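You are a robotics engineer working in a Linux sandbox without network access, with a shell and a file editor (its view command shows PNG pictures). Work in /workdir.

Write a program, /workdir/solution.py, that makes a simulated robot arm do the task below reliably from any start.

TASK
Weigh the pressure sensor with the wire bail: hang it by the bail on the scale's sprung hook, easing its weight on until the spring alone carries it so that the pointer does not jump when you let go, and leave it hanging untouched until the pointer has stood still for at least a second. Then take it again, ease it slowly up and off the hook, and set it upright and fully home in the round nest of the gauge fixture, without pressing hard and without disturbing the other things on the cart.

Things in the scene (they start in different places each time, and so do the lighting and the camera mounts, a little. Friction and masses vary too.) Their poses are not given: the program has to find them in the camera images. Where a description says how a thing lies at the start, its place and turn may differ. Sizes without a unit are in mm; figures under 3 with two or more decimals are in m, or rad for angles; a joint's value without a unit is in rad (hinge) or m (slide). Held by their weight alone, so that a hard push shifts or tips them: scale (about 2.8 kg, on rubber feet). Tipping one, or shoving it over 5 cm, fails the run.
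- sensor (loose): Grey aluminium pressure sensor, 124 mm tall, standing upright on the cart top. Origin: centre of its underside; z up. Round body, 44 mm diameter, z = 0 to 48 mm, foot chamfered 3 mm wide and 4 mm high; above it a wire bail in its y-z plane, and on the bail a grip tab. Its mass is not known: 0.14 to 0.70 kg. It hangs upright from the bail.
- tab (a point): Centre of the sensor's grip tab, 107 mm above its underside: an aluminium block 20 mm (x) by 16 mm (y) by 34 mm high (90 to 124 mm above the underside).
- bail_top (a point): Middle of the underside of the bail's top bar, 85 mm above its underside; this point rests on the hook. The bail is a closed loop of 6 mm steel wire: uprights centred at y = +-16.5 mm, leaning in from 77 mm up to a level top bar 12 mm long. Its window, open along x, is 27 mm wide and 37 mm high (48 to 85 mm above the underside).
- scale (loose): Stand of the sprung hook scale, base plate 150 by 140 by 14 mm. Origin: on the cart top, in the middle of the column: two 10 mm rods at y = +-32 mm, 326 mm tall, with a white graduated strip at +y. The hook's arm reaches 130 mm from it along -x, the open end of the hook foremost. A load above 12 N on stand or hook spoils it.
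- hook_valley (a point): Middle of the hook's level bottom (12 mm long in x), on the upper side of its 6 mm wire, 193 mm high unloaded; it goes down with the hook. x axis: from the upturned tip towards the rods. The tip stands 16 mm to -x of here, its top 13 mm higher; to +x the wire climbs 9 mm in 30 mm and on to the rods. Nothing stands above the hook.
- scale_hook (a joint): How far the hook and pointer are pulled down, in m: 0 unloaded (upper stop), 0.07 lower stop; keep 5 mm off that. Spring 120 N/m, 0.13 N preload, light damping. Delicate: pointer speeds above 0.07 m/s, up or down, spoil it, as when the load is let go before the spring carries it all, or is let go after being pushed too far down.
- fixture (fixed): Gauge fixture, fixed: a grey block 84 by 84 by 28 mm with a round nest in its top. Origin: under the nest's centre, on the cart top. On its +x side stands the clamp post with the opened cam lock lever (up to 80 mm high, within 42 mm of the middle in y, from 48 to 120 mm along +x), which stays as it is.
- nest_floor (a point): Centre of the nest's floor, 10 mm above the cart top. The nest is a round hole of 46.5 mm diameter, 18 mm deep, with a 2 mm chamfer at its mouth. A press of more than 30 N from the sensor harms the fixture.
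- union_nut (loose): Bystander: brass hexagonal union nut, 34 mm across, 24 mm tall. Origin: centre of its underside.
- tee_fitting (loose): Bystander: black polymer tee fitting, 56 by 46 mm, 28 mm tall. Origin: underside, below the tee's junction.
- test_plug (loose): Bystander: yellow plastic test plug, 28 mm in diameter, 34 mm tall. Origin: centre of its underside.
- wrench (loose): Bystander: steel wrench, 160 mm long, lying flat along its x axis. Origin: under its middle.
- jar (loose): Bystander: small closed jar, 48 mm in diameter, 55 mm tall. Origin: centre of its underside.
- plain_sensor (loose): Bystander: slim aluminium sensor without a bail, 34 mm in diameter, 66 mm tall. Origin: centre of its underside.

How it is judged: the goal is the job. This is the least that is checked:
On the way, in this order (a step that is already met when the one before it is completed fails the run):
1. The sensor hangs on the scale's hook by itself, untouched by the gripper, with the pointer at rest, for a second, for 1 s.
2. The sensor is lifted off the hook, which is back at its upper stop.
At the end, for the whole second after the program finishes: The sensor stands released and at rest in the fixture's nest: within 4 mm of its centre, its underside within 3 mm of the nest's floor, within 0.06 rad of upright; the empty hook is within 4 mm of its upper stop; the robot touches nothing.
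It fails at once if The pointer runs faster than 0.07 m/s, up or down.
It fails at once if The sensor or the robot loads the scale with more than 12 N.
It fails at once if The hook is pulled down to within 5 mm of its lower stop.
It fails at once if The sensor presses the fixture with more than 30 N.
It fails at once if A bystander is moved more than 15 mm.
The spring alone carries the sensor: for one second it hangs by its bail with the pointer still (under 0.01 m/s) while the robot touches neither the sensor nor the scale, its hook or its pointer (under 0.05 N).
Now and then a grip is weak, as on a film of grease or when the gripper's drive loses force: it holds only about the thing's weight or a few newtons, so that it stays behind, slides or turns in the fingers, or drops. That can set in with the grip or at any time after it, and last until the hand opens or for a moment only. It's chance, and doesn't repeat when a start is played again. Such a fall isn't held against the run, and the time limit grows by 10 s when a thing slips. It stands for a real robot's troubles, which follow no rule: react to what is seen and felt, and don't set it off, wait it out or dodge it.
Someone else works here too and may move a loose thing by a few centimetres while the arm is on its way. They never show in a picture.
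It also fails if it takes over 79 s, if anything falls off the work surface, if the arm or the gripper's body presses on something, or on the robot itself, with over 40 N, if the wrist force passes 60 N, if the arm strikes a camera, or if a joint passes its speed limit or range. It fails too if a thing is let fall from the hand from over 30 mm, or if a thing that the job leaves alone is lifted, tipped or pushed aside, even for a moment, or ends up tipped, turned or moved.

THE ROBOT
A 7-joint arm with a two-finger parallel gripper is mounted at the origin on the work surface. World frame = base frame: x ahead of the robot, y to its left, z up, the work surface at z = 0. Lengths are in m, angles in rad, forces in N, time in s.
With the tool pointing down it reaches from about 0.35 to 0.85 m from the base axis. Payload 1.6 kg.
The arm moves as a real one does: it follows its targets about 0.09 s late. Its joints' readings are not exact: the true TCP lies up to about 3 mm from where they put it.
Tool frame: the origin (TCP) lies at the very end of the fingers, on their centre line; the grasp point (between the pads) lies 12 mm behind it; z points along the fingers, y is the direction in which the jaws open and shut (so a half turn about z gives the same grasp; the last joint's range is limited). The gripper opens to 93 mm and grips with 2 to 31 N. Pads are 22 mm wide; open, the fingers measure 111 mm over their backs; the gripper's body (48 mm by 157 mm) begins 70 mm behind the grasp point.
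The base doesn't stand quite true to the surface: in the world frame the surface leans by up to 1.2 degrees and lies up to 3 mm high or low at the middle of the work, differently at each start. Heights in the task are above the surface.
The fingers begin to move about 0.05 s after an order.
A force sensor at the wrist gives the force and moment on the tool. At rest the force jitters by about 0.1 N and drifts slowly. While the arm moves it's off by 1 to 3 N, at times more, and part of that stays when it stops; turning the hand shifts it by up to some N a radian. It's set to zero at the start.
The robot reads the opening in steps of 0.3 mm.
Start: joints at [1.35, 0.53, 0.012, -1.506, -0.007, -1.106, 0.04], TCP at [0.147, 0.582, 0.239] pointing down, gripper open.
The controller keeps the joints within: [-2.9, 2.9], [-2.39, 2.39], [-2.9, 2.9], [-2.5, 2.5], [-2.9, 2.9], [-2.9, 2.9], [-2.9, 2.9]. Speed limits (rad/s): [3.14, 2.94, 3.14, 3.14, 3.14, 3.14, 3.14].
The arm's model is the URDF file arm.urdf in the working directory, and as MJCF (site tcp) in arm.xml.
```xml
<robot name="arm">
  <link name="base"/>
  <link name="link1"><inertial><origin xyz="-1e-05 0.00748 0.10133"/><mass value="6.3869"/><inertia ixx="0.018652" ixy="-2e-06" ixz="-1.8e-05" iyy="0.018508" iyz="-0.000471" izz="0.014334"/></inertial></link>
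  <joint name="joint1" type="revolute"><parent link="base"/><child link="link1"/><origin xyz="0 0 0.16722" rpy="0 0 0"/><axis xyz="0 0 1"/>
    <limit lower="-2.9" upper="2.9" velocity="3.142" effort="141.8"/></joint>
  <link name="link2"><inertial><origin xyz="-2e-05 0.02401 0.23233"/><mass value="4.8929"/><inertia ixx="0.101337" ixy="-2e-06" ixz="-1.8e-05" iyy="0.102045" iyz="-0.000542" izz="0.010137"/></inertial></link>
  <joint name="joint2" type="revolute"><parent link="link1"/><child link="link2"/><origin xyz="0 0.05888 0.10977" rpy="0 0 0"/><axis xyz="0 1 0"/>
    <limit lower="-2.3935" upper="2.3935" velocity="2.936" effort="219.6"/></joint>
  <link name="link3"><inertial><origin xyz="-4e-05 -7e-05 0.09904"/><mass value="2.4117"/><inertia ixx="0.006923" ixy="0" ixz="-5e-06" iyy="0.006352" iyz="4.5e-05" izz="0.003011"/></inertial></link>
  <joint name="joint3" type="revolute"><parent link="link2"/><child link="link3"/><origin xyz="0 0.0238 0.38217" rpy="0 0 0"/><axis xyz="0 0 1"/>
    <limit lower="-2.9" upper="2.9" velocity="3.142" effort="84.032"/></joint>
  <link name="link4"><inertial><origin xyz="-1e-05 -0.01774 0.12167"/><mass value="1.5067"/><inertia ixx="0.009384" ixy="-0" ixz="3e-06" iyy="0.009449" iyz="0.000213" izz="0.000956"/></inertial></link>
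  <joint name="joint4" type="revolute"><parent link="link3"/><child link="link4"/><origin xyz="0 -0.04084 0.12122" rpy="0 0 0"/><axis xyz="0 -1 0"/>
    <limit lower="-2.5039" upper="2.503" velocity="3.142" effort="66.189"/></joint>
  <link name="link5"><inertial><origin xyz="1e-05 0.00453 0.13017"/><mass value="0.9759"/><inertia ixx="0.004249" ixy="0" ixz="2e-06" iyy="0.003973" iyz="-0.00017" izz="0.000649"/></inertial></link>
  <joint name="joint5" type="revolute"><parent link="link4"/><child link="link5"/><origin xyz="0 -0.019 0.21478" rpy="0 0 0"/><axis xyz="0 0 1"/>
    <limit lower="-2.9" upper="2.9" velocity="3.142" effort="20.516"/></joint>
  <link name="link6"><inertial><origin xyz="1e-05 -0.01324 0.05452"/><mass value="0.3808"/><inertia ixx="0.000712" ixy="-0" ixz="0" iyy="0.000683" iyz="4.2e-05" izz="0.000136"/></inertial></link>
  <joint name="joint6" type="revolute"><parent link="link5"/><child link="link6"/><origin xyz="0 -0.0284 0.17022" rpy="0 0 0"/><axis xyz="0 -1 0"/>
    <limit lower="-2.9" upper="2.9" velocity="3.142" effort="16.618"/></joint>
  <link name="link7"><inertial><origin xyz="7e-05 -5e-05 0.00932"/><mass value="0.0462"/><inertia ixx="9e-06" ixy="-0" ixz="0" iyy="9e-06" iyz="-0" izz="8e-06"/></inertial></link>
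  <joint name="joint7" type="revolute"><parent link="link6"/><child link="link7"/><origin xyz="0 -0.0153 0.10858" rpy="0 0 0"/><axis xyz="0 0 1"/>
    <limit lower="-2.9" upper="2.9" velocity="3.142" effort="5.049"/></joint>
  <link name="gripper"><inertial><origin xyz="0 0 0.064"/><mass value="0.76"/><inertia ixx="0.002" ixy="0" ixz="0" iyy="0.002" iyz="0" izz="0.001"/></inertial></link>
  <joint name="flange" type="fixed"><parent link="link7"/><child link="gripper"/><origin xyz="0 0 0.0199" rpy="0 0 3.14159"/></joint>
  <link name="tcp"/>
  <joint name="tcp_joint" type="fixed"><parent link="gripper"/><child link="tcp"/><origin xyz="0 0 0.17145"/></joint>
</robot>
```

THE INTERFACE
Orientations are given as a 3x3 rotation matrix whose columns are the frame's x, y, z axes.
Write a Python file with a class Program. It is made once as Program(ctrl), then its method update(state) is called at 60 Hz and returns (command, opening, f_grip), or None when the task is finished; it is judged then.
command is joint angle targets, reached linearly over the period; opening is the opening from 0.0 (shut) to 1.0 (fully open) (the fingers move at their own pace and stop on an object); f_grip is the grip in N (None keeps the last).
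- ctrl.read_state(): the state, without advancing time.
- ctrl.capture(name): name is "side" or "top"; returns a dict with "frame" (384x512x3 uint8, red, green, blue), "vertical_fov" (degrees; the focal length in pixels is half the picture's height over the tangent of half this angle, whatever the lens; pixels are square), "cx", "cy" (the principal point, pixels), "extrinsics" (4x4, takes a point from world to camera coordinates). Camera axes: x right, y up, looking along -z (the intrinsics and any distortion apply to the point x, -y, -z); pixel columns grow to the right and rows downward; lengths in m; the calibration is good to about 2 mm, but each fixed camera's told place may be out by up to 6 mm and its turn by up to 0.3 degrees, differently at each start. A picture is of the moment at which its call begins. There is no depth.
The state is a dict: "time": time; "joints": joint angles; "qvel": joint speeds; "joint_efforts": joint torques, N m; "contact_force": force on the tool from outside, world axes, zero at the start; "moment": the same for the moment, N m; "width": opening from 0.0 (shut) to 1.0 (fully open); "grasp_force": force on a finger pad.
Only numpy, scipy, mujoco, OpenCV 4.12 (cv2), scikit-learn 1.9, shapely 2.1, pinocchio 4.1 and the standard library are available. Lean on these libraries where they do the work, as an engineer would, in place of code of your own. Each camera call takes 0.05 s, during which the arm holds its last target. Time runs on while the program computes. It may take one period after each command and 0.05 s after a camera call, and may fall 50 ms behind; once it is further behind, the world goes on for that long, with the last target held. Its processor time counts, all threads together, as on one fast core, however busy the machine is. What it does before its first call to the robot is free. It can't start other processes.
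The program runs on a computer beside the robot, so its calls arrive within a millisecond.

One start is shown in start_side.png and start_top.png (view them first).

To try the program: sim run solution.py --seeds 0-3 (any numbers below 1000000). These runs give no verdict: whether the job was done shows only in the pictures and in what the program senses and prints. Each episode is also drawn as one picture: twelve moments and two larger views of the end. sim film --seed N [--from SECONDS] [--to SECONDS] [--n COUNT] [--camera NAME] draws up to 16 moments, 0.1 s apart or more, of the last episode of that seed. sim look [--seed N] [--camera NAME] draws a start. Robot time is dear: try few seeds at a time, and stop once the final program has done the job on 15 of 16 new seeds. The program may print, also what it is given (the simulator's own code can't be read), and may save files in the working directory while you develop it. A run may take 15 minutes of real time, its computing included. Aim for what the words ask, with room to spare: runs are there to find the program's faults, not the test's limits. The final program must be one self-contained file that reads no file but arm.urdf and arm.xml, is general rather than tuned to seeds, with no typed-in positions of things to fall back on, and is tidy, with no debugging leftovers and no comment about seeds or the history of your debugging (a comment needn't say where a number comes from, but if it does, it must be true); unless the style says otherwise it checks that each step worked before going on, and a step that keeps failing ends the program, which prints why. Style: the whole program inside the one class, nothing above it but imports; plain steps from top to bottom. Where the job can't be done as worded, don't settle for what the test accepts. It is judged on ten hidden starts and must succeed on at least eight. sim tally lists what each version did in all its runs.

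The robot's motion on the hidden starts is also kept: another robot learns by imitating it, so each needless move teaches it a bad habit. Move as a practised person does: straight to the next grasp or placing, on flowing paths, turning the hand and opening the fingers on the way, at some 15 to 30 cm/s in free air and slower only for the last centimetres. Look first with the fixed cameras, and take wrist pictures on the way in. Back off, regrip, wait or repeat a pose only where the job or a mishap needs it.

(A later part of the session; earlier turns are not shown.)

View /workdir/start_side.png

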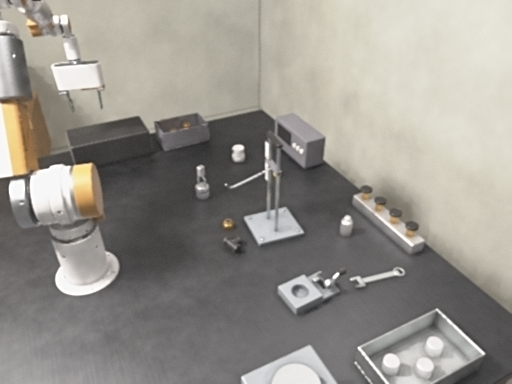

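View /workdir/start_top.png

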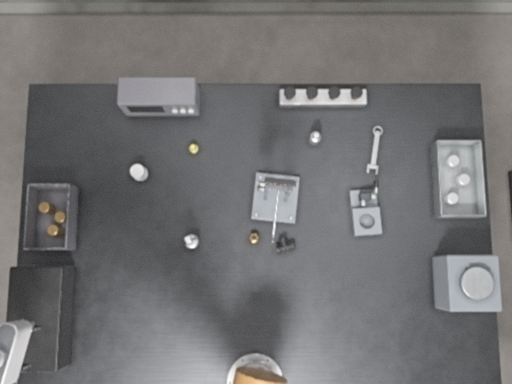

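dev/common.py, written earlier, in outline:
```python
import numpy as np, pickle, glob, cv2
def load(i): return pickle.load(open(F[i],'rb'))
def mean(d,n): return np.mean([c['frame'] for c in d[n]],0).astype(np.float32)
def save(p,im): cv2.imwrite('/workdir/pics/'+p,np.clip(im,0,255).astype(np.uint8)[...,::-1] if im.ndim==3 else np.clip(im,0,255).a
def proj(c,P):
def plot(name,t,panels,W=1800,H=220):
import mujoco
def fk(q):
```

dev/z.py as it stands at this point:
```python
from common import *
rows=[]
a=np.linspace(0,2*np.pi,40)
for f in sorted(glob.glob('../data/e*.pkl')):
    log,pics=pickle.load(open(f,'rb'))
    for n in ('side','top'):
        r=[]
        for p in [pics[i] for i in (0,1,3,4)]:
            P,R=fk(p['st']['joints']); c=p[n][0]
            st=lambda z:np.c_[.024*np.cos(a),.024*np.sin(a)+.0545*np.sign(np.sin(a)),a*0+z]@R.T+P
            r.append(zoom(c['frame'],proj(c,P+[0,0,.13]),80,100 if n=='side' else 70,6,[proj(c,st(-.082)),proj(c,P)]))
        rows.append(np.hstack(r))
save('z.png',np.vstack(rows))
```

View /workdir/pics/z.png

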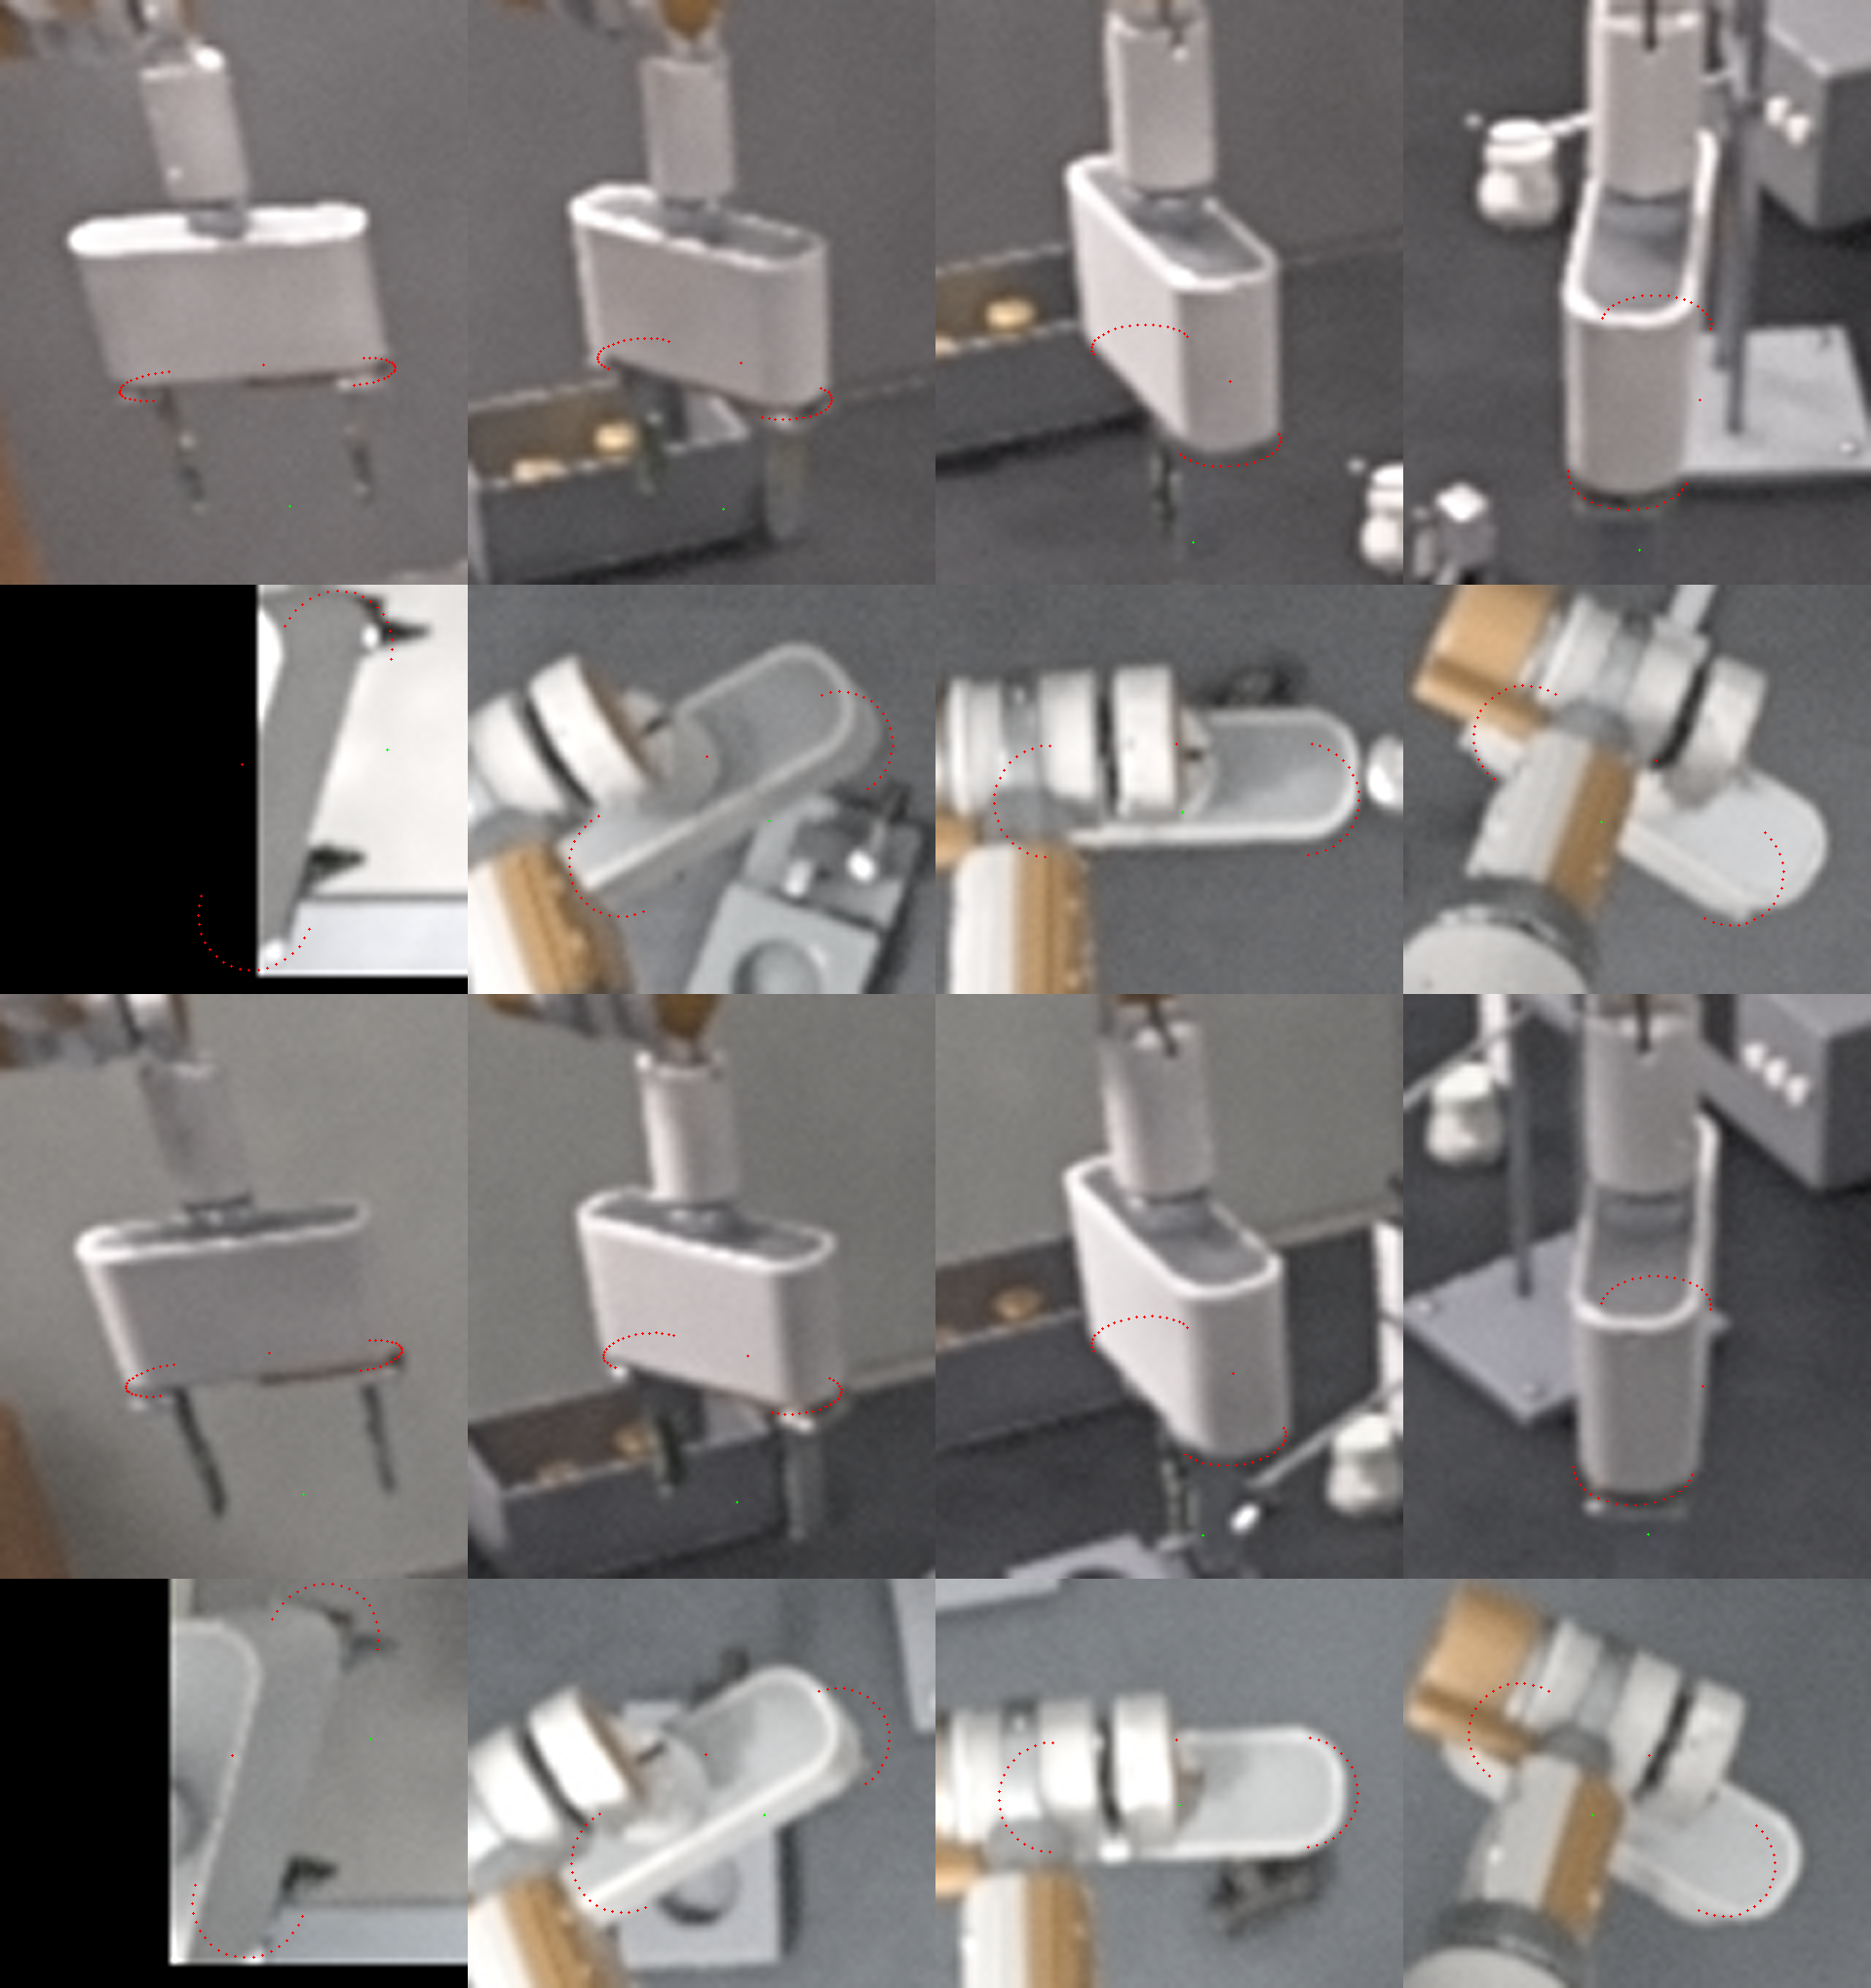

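```bash
cd /workdir/dev; cat > geo.py <<'E'
from common import *
import time
def ortho(c,g,z,res=.003):
    X,Y=np.meshgrid(np.arange(.2,.92,res),np.arange(-.7,.7,res),indexing='ij')
    uv=proj(c,np.stack([X,Y,X*0+z],-1)).astype(np.float32)
    return X,Y,cv2.remap(g,uv,None,cv2.INTER_LINEAR,borderMode=cv2.BORDER_REPLICATE)
def rect(a,b,n=10):
    t=np.linspace(-.85,.85,n);o=np.ones(n)
    return np.vstack([np.c_[a*o,b*t,-o,0*o],np.c_[-a*o,b*t,o,0*o],np.c_[a*t,b*o,0*o,-o],np.c_[a*t,-b*o,0*o,o]])
def search(c,g,z,M):
    X,Y,o=ortho(c,g,z); gx=cv2.Sobel(o,-1,0,1)/8; gy=cv2.Sobel(o,-1,1,0)/8; n=np.sqrt(gx**2+gy**2+25); 
    gx=np.pad(gx/n,45);gy=np.pad(gy/n,45);best=(-1,)
    for a in np.radians(np.arange(-44,45,4)):
        R=np.array([[np.cos(a),-np.sin(a)],[np.sin(a),np.cos(a)]]);S=np.zeros_like(o)
        for (i,j),(u,v) in zip(np.round(M[:,:2]@R.T/.003).astype(int)+45,(M[:,2:]@R.T).astype(np.float32)):
            S+=u*gx[i:i+o.shape[0],j:j+o.shape[1]]+v*gy[i:i+o.shape[0],j:j+o.shape[1]]
        k=S.argmax(); best=max(best,(S.flat[k]/len(M),X.flat[k],Y.flat[k],a))
    return best
if __name__=='__main__':
  out=[];ims=[]
  for i in range(len(F)):
    d=load(i);c=d['top'][0];g=mean(d,'top').mean(2);t=time.time()
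    s=search(c,g,.014,rect(.075,.07));a=np.linspace(0,6.28,17)[:-1]
    f=search(c,g,.028,np.vstack([rect(.042,.042),np.c_[.025*np.cos(a),.025*np.sin(a),np.cos(a),np.sin(a)]]))
    print(i,np.round(s,3),np.round(f,3),time.time()-t); out.append((s,f))
  pickle.dump(out,open('coarse.pkl','wb'))
E
python geo.py
```

```text
0 [0.752 0.614 0.146 0.209] [0.954 0.449 0.32  0.   ] 0.15337824821472168
1 [ 0.787  0.695  0.035 -0.419] [ 0.969  0.398  0.281 -0.349] 0.1469123363494873
2 [ 0.752  0.644 -0.061 -0.279] [0.954 0.521 0.149 0.   ] 0.14906048774719238
3 [ 0.873  0.707  0.038 -0.209] [ 0.96   0.419  0.185 -0.279] 0.14743590354919434
4 [ 0.838  0.677  0.155 -0.07 ] [ 0.95   0.422 -0.259 -0.209] 0.14906597137451172
5 [ 0.956  0.686 -0.028  0.07 ] [0.972 0.587 0.332 0.   ] 0.14615297317504883
6 [ 0.883  0.683 -0.043 -0.07 ] [ 0.972  0.368 -0.256  0.279] 0.14459848403930664
7 [ 0.787  0.683 -0.1    0.14 ] [ 0.968  0.452 -0.316 -0.279] 0.14638042449951172
8 [0.88  0.713 0.065 0.14 ] [ 0.973  0.416  0.317 -0.14 ] 0.1464390754699707
9 [0.754 0.674 0.071 0.279] [ 0.965  0.383 -0.271 -0.14 ] 0.1492617130279541
10 [ 0.846  0.704  0.116 -0.07 ] [0.96  0.47  0.326 0.   ] 0.1480851173400879
11 [ 0.964  0.548 -0.076 -0.07 ] [ 0.978  0.461 -0.286  0.   ] 0.1472311019897461
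12 [0.766 0.665 0.065 0.   ] [0.934 0.35  0.323 0.209] 0.15121054649353027
13 [0.772 0.65  0.038 0.279] [ 0.958  0.44   0.248 -0.14 ] 0.14750933647155762
14 [0.673 0.623 0.077 0.14 ] [ 0.963  0.503 -0.199 -0.279] 0.14784836769104004
15 [0.852 0.683 0.17  0.14 ] [ 0.925  0.551 -0.184  0.279] 0.1476881504058838
16 [ 0.752  0.62  -0.025  0.   ] [0.957 0.479 0.26  0.14 ] 0.1439192295074463
17 [0.773 0.665 0.08  0.07 ] [ 0.957  0.458 -0.331  0.14 ] 0.15151000022888184
18 [ 0.89   0.602  0.092 -0.279] [ 0.973  0.401 -0.397  0.14 ] 0.148085355758667
19 [ 0.912  0.596 -0.04  -0.209] [ 0.95   0.455 -0.202 -0.07 ] 0.14618515968322754
20 [ 0.95   0.569 -0.082 -0.279] [ 0.957  0.437 -0.28  -0.14 ] 0.14908123016357422
21 [0.839 0.599 0.068 0.209] [ 0.952  0.572 -0.331  0.14 ] 0.15100336074829102
22 [ 0.618  0.698 -0.031 -0.419] [ 0.956  0.605  0.242 -0.07 ] 0.15058684349060059
23 [0.652 0.623 0.008 0.349] [ 0.954  0.533 -0.145 -0.349] 0.14774417877197266
```

```bash
cd /workdir/dev; cat > z.py <<'E'
from common import *
C=pickle.load(open('coarse.pkl','rb'))
def rect(c,im,pose,pts):
    _,x,y,a=pose; R=np.array([[np.cos(a),-np.sin(a),0],[np.sin(a),np.cos(a),0],[0,0,1]])
    return cv2.remap(im,proj(c,pts@R.T+[x,y,0]).astype(np.float32),None,cv2.INTER_CUBIC)
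U,V=np.meshgrid(np.arange(-.16,.12,.0005),np.arange(.1,-.1,-.0005))
U2,Z=np.meshgrid(np.arange(-.16,.12,.0005),np.arange(.35,-.02,-.0005))
A=[[],[],[],[],[],[]]
for i in range(24):
    d=load(i);t=mean(d,'top');s=mean(d,'side')
    A[0].append(rect(d['top'][0],t,C[i][0],np.stack([U,V,U*0+.014],-1)))
    A[1].append(rect(d['top'][0],t,C[i][0],np.stack([U,V,U*0+.2],-1)))
    A[2].append(rect(d['top'][0],t,C[i][1],np.stack([U,V,U*0+.028],-1)))
    A[3].append(rect(d['side'][0],s,C[i][0],np.stack([U2,U2*0,Z],-1)))
def grid(im):
    im=im.copy(); im[::20,::20]=(255,0,0); im[:,320:321][::3]=(0,255,0); return im
save('z.png',np.vstack([np.hstack([grid(np.mean(A[k],0)) for k in range(3)]),np.hstack([grid(np.mean(A[3],0)),grid(A[3][7]),grid(A[3][11])])]))
E
python z.py
```

View /workdir/pics/z.png

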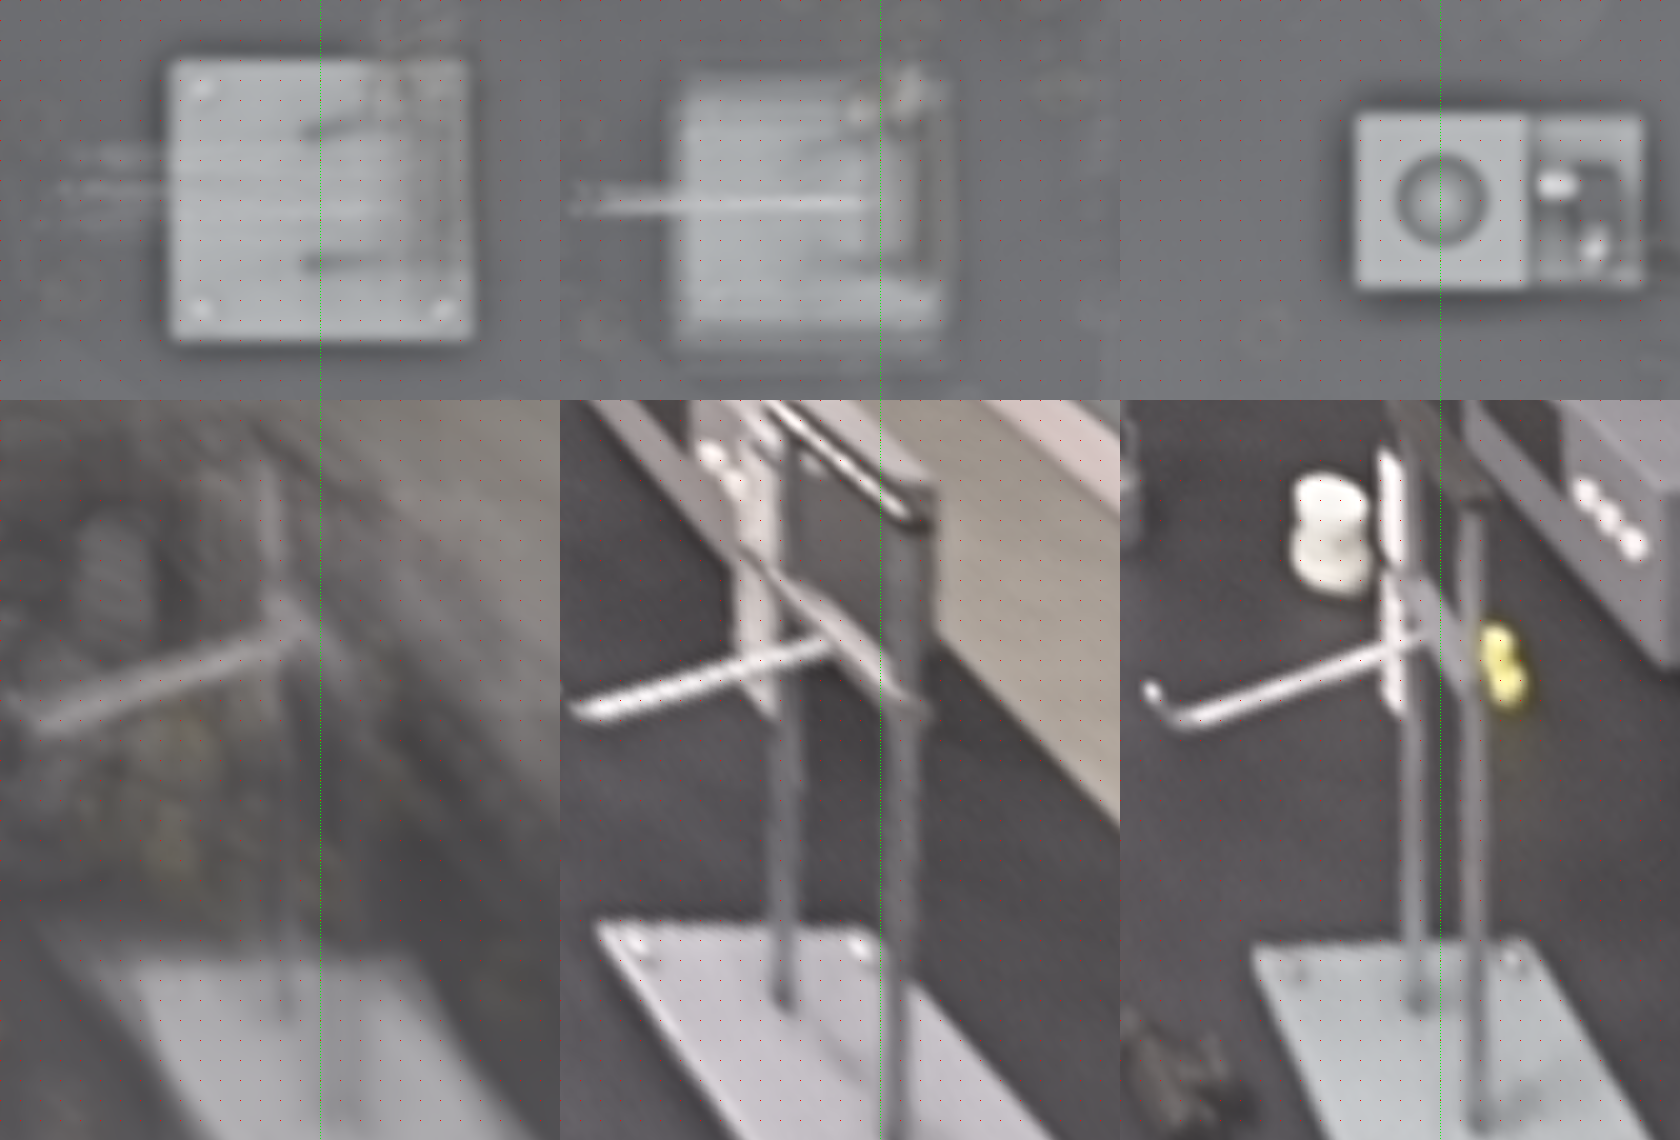

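```bash
cd /workdir/dev; cat > sf.py <<'E'
from common import *
from geo import ortho
import time, itertools
from numpy.lib.stride_tricks import sliding_window_view as swv
PS=dict(s=.8,a=.5,s2=2.,r=.022,zt=.048,dome=0)
def Rz(a): return np.array([[np.cos(a),-np.sin(a),0],[np.sin(a),np.cos(a),0],[0,0,1]])
A=np.linspace(0,2*np.pi,24,endpoint=False)
ring=lambda r,z:np.c_[r*np.cos(A),r*np.sin(A),A*0+z]
def layers(c,p,R,o,size):
    K=4
    px=lambda P:np.round(((proj(c,np.asarray(P)@R.T+p)-o+.5)*K-.5)*16).astype(np.int32)
    lab=np.zeros((size[1]*K,size[0]*K),np.uint8)
    fill=lambda P,k:cv2.fillConvexPoly(lab,cv2.convexHull(px(P)),k,8,4)
    fill(np.vstack([ring(.019,0),ring(.022,.004),ring(.022,.046)]),1)
    fill(ring(PS['r'],PS['zt']),2)
    eye=(np.linalg.inv(c['extrinsics'])[:3,3]-p)@R
    ball=np.array([v for v in itertools.product((-1,0,1),repeat=3) if any(v)],float); ball*=.0027/np.linalg.norm(ball,axis=1)[:,None]
    for s in (-np.sign(eye[1]),np.sign(eye[1])):
        W=np.array([[0,s*.0165,.049],[0,s*.0165,.077],[0,s*.006,.088],[0,0,.088]])
        for j in range(3): fill(np.vstack([W[j]+ball,W[j+1]+ball]),3 if j==0 else 4)
    box=np.array(list(itertools.product((-.01,.01),(-.008,.008),(.09,.124))))
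    fill(box[box[:,0]*eye[0]>0],5); fill(box[box[:,1]*eye[1]>0],6); fill(box[box[:,2]>.1],7)
    M=np.stack([cv2.resize((lab==k).astype(np.float32),size,interpolation=cv2.INTER_AREA) for k in range(1,8)],-1)
    v,u=np.mgrid[:size[1],:size[0]]; m=proj(c,p+R[:,2]*.048)-o; u=(u-m[0])/8; v=(v-m[1])/8
    M=np.dstack([M,M[...,0]*u,M[...,0]*u*u,M[...,1]*u,M[...,1]*v,M[...,1]*u*u,M[...,1]*u*v,M[...,1]*v*v]).astype(np.float32)
    M=(1+PS['a'])*cv2.GaussianBlur(M,(0,0),PS['s'])-PS['a']*cv2.GaussianBlur(M,(0,0),PS['s2'])
    return np.dstack([u*0+1,u,v,M])
def match(c,g,p,Rs,reach,step):
    hull=proj(c,np.vstack([ring(.029,-.002),ring(.029,.07),ring(.019,.128)])+p)
    o=np.floor(hull.min(0))-2; size=tuple((np.ceil(hull.max(0))+3-o).astype(int))
    mask=np.zeros(size[::-1],np.uint8); cv2.fillConvexPoly(mask,cv2.convexHull(np.round(hull-o).astype(np.int32)),1)
    v,u=np.nonzero(mask); d=np.arange(-reach,reach+1e-6,step); D=np.stack(np.meshgrid(d,d),-1).reshape(-1,2)
    I=cv2.remap(g,(D[:,None]+np.c_[u,v]+o).astype(np.float32),None,cv2.INTER_CUBIC); I-=I.mean(1,keepdims=True)
    tot=(I**2).sum(1); out=[]
    for R in Rs:
        B=layers(c,p,R,o,size)[v,u]; G=B.T@B+1e-2*np.eye(B.shape[1])
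        C=np.linalg.solve(np.linalg.cholesky(G),(I@B).T)**2
        out.append((tot-C.sum(0))/(tot-C[:3].sum(0)))
    return np.array(out),D
def back(c,uv,z):
    T=np.linalg.inv(c['extrinsics']); f=192/np.tan(np.radians(c['vertical_fov'])/2)
    r=T[:3,:3]@[(uv[0]-c['cx'])/f,-(uv[1]-c['cy'])/f,-1]; return T[:3,3]+r*(z-T[2,3])/r[2]
def cands(c,g):
    X,Y,o=ortho(c,g,.048); gx=cv2.Sobel(o,-1,0,1)/8; gy=cv2.Sobel(o,-1,1,0)/8; n=np.sqrt(gx**2+gy**2+64)
    gx=np.pad(gx/n,45);gy=np.pad(gy/n,45);S=o*0
    for a in A:
        i,j=np.round(np.array([np.cos(a),np.sin(a)])*.022/.003).astype(int)+45
        S-=(np.cos(a)*gx[i:i+o.shape[0],j:j+o.shape[1]]+np.sin(a)*gy[i:i+o.shape[0],j:j+o.shape[1]])/len(A)
    S[(np.hypot(X,Y)>.87)|(np.hypot(X,Y)<.3)]=0
    k=np.flatnonzero((S==cv2.dilate(S,np.ones((13,13))))&(S>.35)); k=k[np.argsort(-S.flat[k])][:10]
    return [(S.flat[j],np.array([X.flat[j],Y.flat[j],0])) for j in k]
if __name__=='__main__':
  res=[]
  for i in range(len(F)):
    d=load(i);G={n:mean(d,n).mean(2) for n in('top','side')};t=time.time();L=[]
    for s,p in cands(d['top'][0],G['top']):
        e=[match(d[n][0],G[n],p,[Rz(a) for a in(0,.8,1.6,2.4)],r,1)[0].min() for n,r in(('top',2),('side',6))]
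        L.append((e[0]*e[1],e,s,p))
    L.sort(key=lambda l:l[0]); print(i,len(L),round(time.time()-t,2),[(np.round(l[1],2).tolist(),round(float(l[2]),2),l[3][:2].round(2).tolist()) for l in L[:3]])
    res.append(L[0][3])
  pickle.dump(res,open('sens.pkl','wb'))
E
OMP_NUM_THREADS=1 python sf.py
```

```text
0 10 0.1 [([0.06, 0.11], 0.93, [0.41, -0.21]), ([0.09, 0.12], 0.53, [0.73, -0.23]), ([0.12, 0.31], 0.94, [0.66, 0.37])]
1 10 0.1 [([0.05, 0.09], 0.81, [0.73, -0.24]), ([0.04, 0.17], 0.94, [0.45, -0.11]), ([0.11, 0.21], 0.94, [0.69, 0.31])]
2 10 0.1 [([0.05, 0.21], 0.82, [0.69, -0.19]), ([0.05, 0.31], 0.88, [0.57, -0.32]), ([0.12, 0.17], 0.95, [0.68, 0.32])]
3 10 0.1 [([0.06, 0.16], 0.85, [0.73, -0.24]), ([0.07, 0.16], 0.91, [0.5, -0.28]), ([0.07, 0.23], 0.97, [0.71, 0.29])]
4 10 0.1 [([0.05, 0.1], 0.78, [0.73, -0.2]), ([0.16, 0.14], 0.89, [0.38, 0.32]), ([0.09, 0.31], 0.96, [0.69, 0.35])]
5 10 0.1 [([0.05, 0.08], 0.92, [0.47, -0.33]), ([0.07, 0.07], 0.65, [0.7, -0.23]), ([0.07, 0.1], 0.69, [0.76, 0.42])]
6 10 0.11 [([0.1, 0.07], 0.95, [0.69, 0.36]), ([0.06, 0.13], 0.82, [0.75, -0.19]), ([0.07, 0.17], 0.88, [0.46, 0.34])]
7 10 0.1 [([0.11, 0.13], 0.94, [0.64, 0.31]), ([0.07, 0.24], 0.8, [0.72, -0.21]), ([0.16, 0.15], 0.69, [0.4, 0.41])]
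8 10 0.11 [([0.07, 0.08], 0.97, [0.53, -0.2]), ([0.08, 0.11], 0.97, [0.71, 0.32]), ([0.07, 0.34], 0.75, [0.71, -0.24])]
9 10 0.12 [([0.04, 0.11], 0.92, [0.48, 0.24]), ([0.07, 0.07], 0.83, [0.68, -0.2]), ([0.13, 0.15], 0.93, [0.7, 0.31])]
10 10 0.11 [([0.06, 0.1], 0.96, [0.58, -0.11]), ([0.08, 0.08], 0.81, [0.7, -0.23]), ([0.08, 0.29], 0.96, [0.71, 0.37])]
11 10 0.1 [([0.06, 0.09], 0.76, [0.68, -0.26]), ([0.07, 0.19], 0.83, [0.52, 0.35]), ([0.13, 0.1], 0.92, [0.66, 0.29])]
12 10 0.1 [([0.08, 0.11], 0.76, [0.67, -0.22]), ([0.06, 0.15], 0.95, [0.43, -0.17]), ([0.07, 0.28], 0.96, [0.71, 0.29])]
13 10 0.11 [([0.05, 0.08], 0.95, [0.45, -0.22]), ([0.11, 0.08], 0.96, [0.69, 0.3]), ([0.09, 0.1], 0.52, [0.67, -0.2])]
14 10 0.1 [([0.07, 0.11], 0.96, [0.69, 0.36]), ([0.08, 0.18], 0.85, [0.56, 0.31]), ([0.23, 0.47], 0.53, [0.56, 0.12])]
15 10 0.1 [([0.07, 0.11], 0.94, [0.44, 0.1]), ([0.05, 0.48], 0.94, [0.72, 0.37]), ([0.23, 0.48], 0.5, [0.62, 0.21])]
16 10 0.1 [([0.05, 0.1], 0.94, [0.43, -0.17]), ([0.08, 0.07], 0.66, [0.68, -0.2]), ([0.12, 0.1], 0.94, [0.67, 0.32])]
17 10 0.09 [([0.06, 0.1], 0.95, [0.47, 0.09]), ([0.05, 0.12], 0.83, [0.7, -0.23]), ([0.1, 0.13], 0.94, [0.65, 0.34])]
18 10 0.1 [([0.06, 0.21], 0.93, [0.69, 0.35]), ([0.09, 0.14], 0.6, [0.7, -0.23]), ([0.06, 0.39], 0.8, [0.57, 0.32])]
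19 10 0.1 [([0.03, 0.1], 0.97, [0.46, 0.17]), ([0.07, 0.08], 0.8, [0.74, -0.23]), ([0.09, 0.11], 0.94, [0.67, 0.35])]
20 10 0.1 [([0.08, 0.07], 0.7, [0.7, -0.18]), ([0.12, 0.11], 0.93, [0.65, 0.31]), ([0.04, 0.44], 0.95, [0.51, 0.1])]
21 10 0.1 [([0.07, 0.13], 0.96, [0.65, 0.31]), ([0.11, 0.16], 0.83, [0.55, 0.34]), ([0.24, 0.46], 0.53, [0.53, 0.11])]
22 10 0.1 [([0.08, 0.08], 0.96, [0.49, -0.18]), ([0.09, 0.12], 0.95, [0.67, 0.34]), ([0.24, 0.57], 0.77, [0.56, -0.62])]
23 10 0.1 [([0.07, 0.09], 0.96, [0.69, 0.3]), ([0.16, 0.08], 0.61, [0.59, 0.34]), ([0.07, 0.24], 0.77, [0.73, -0.23])]
/workdir/dev/sf.py:38: RuntimeWarning: invalid value encountered in divide
  out.append((tot-C.sum(0))/(tot-C[:3].sum(0)))
```

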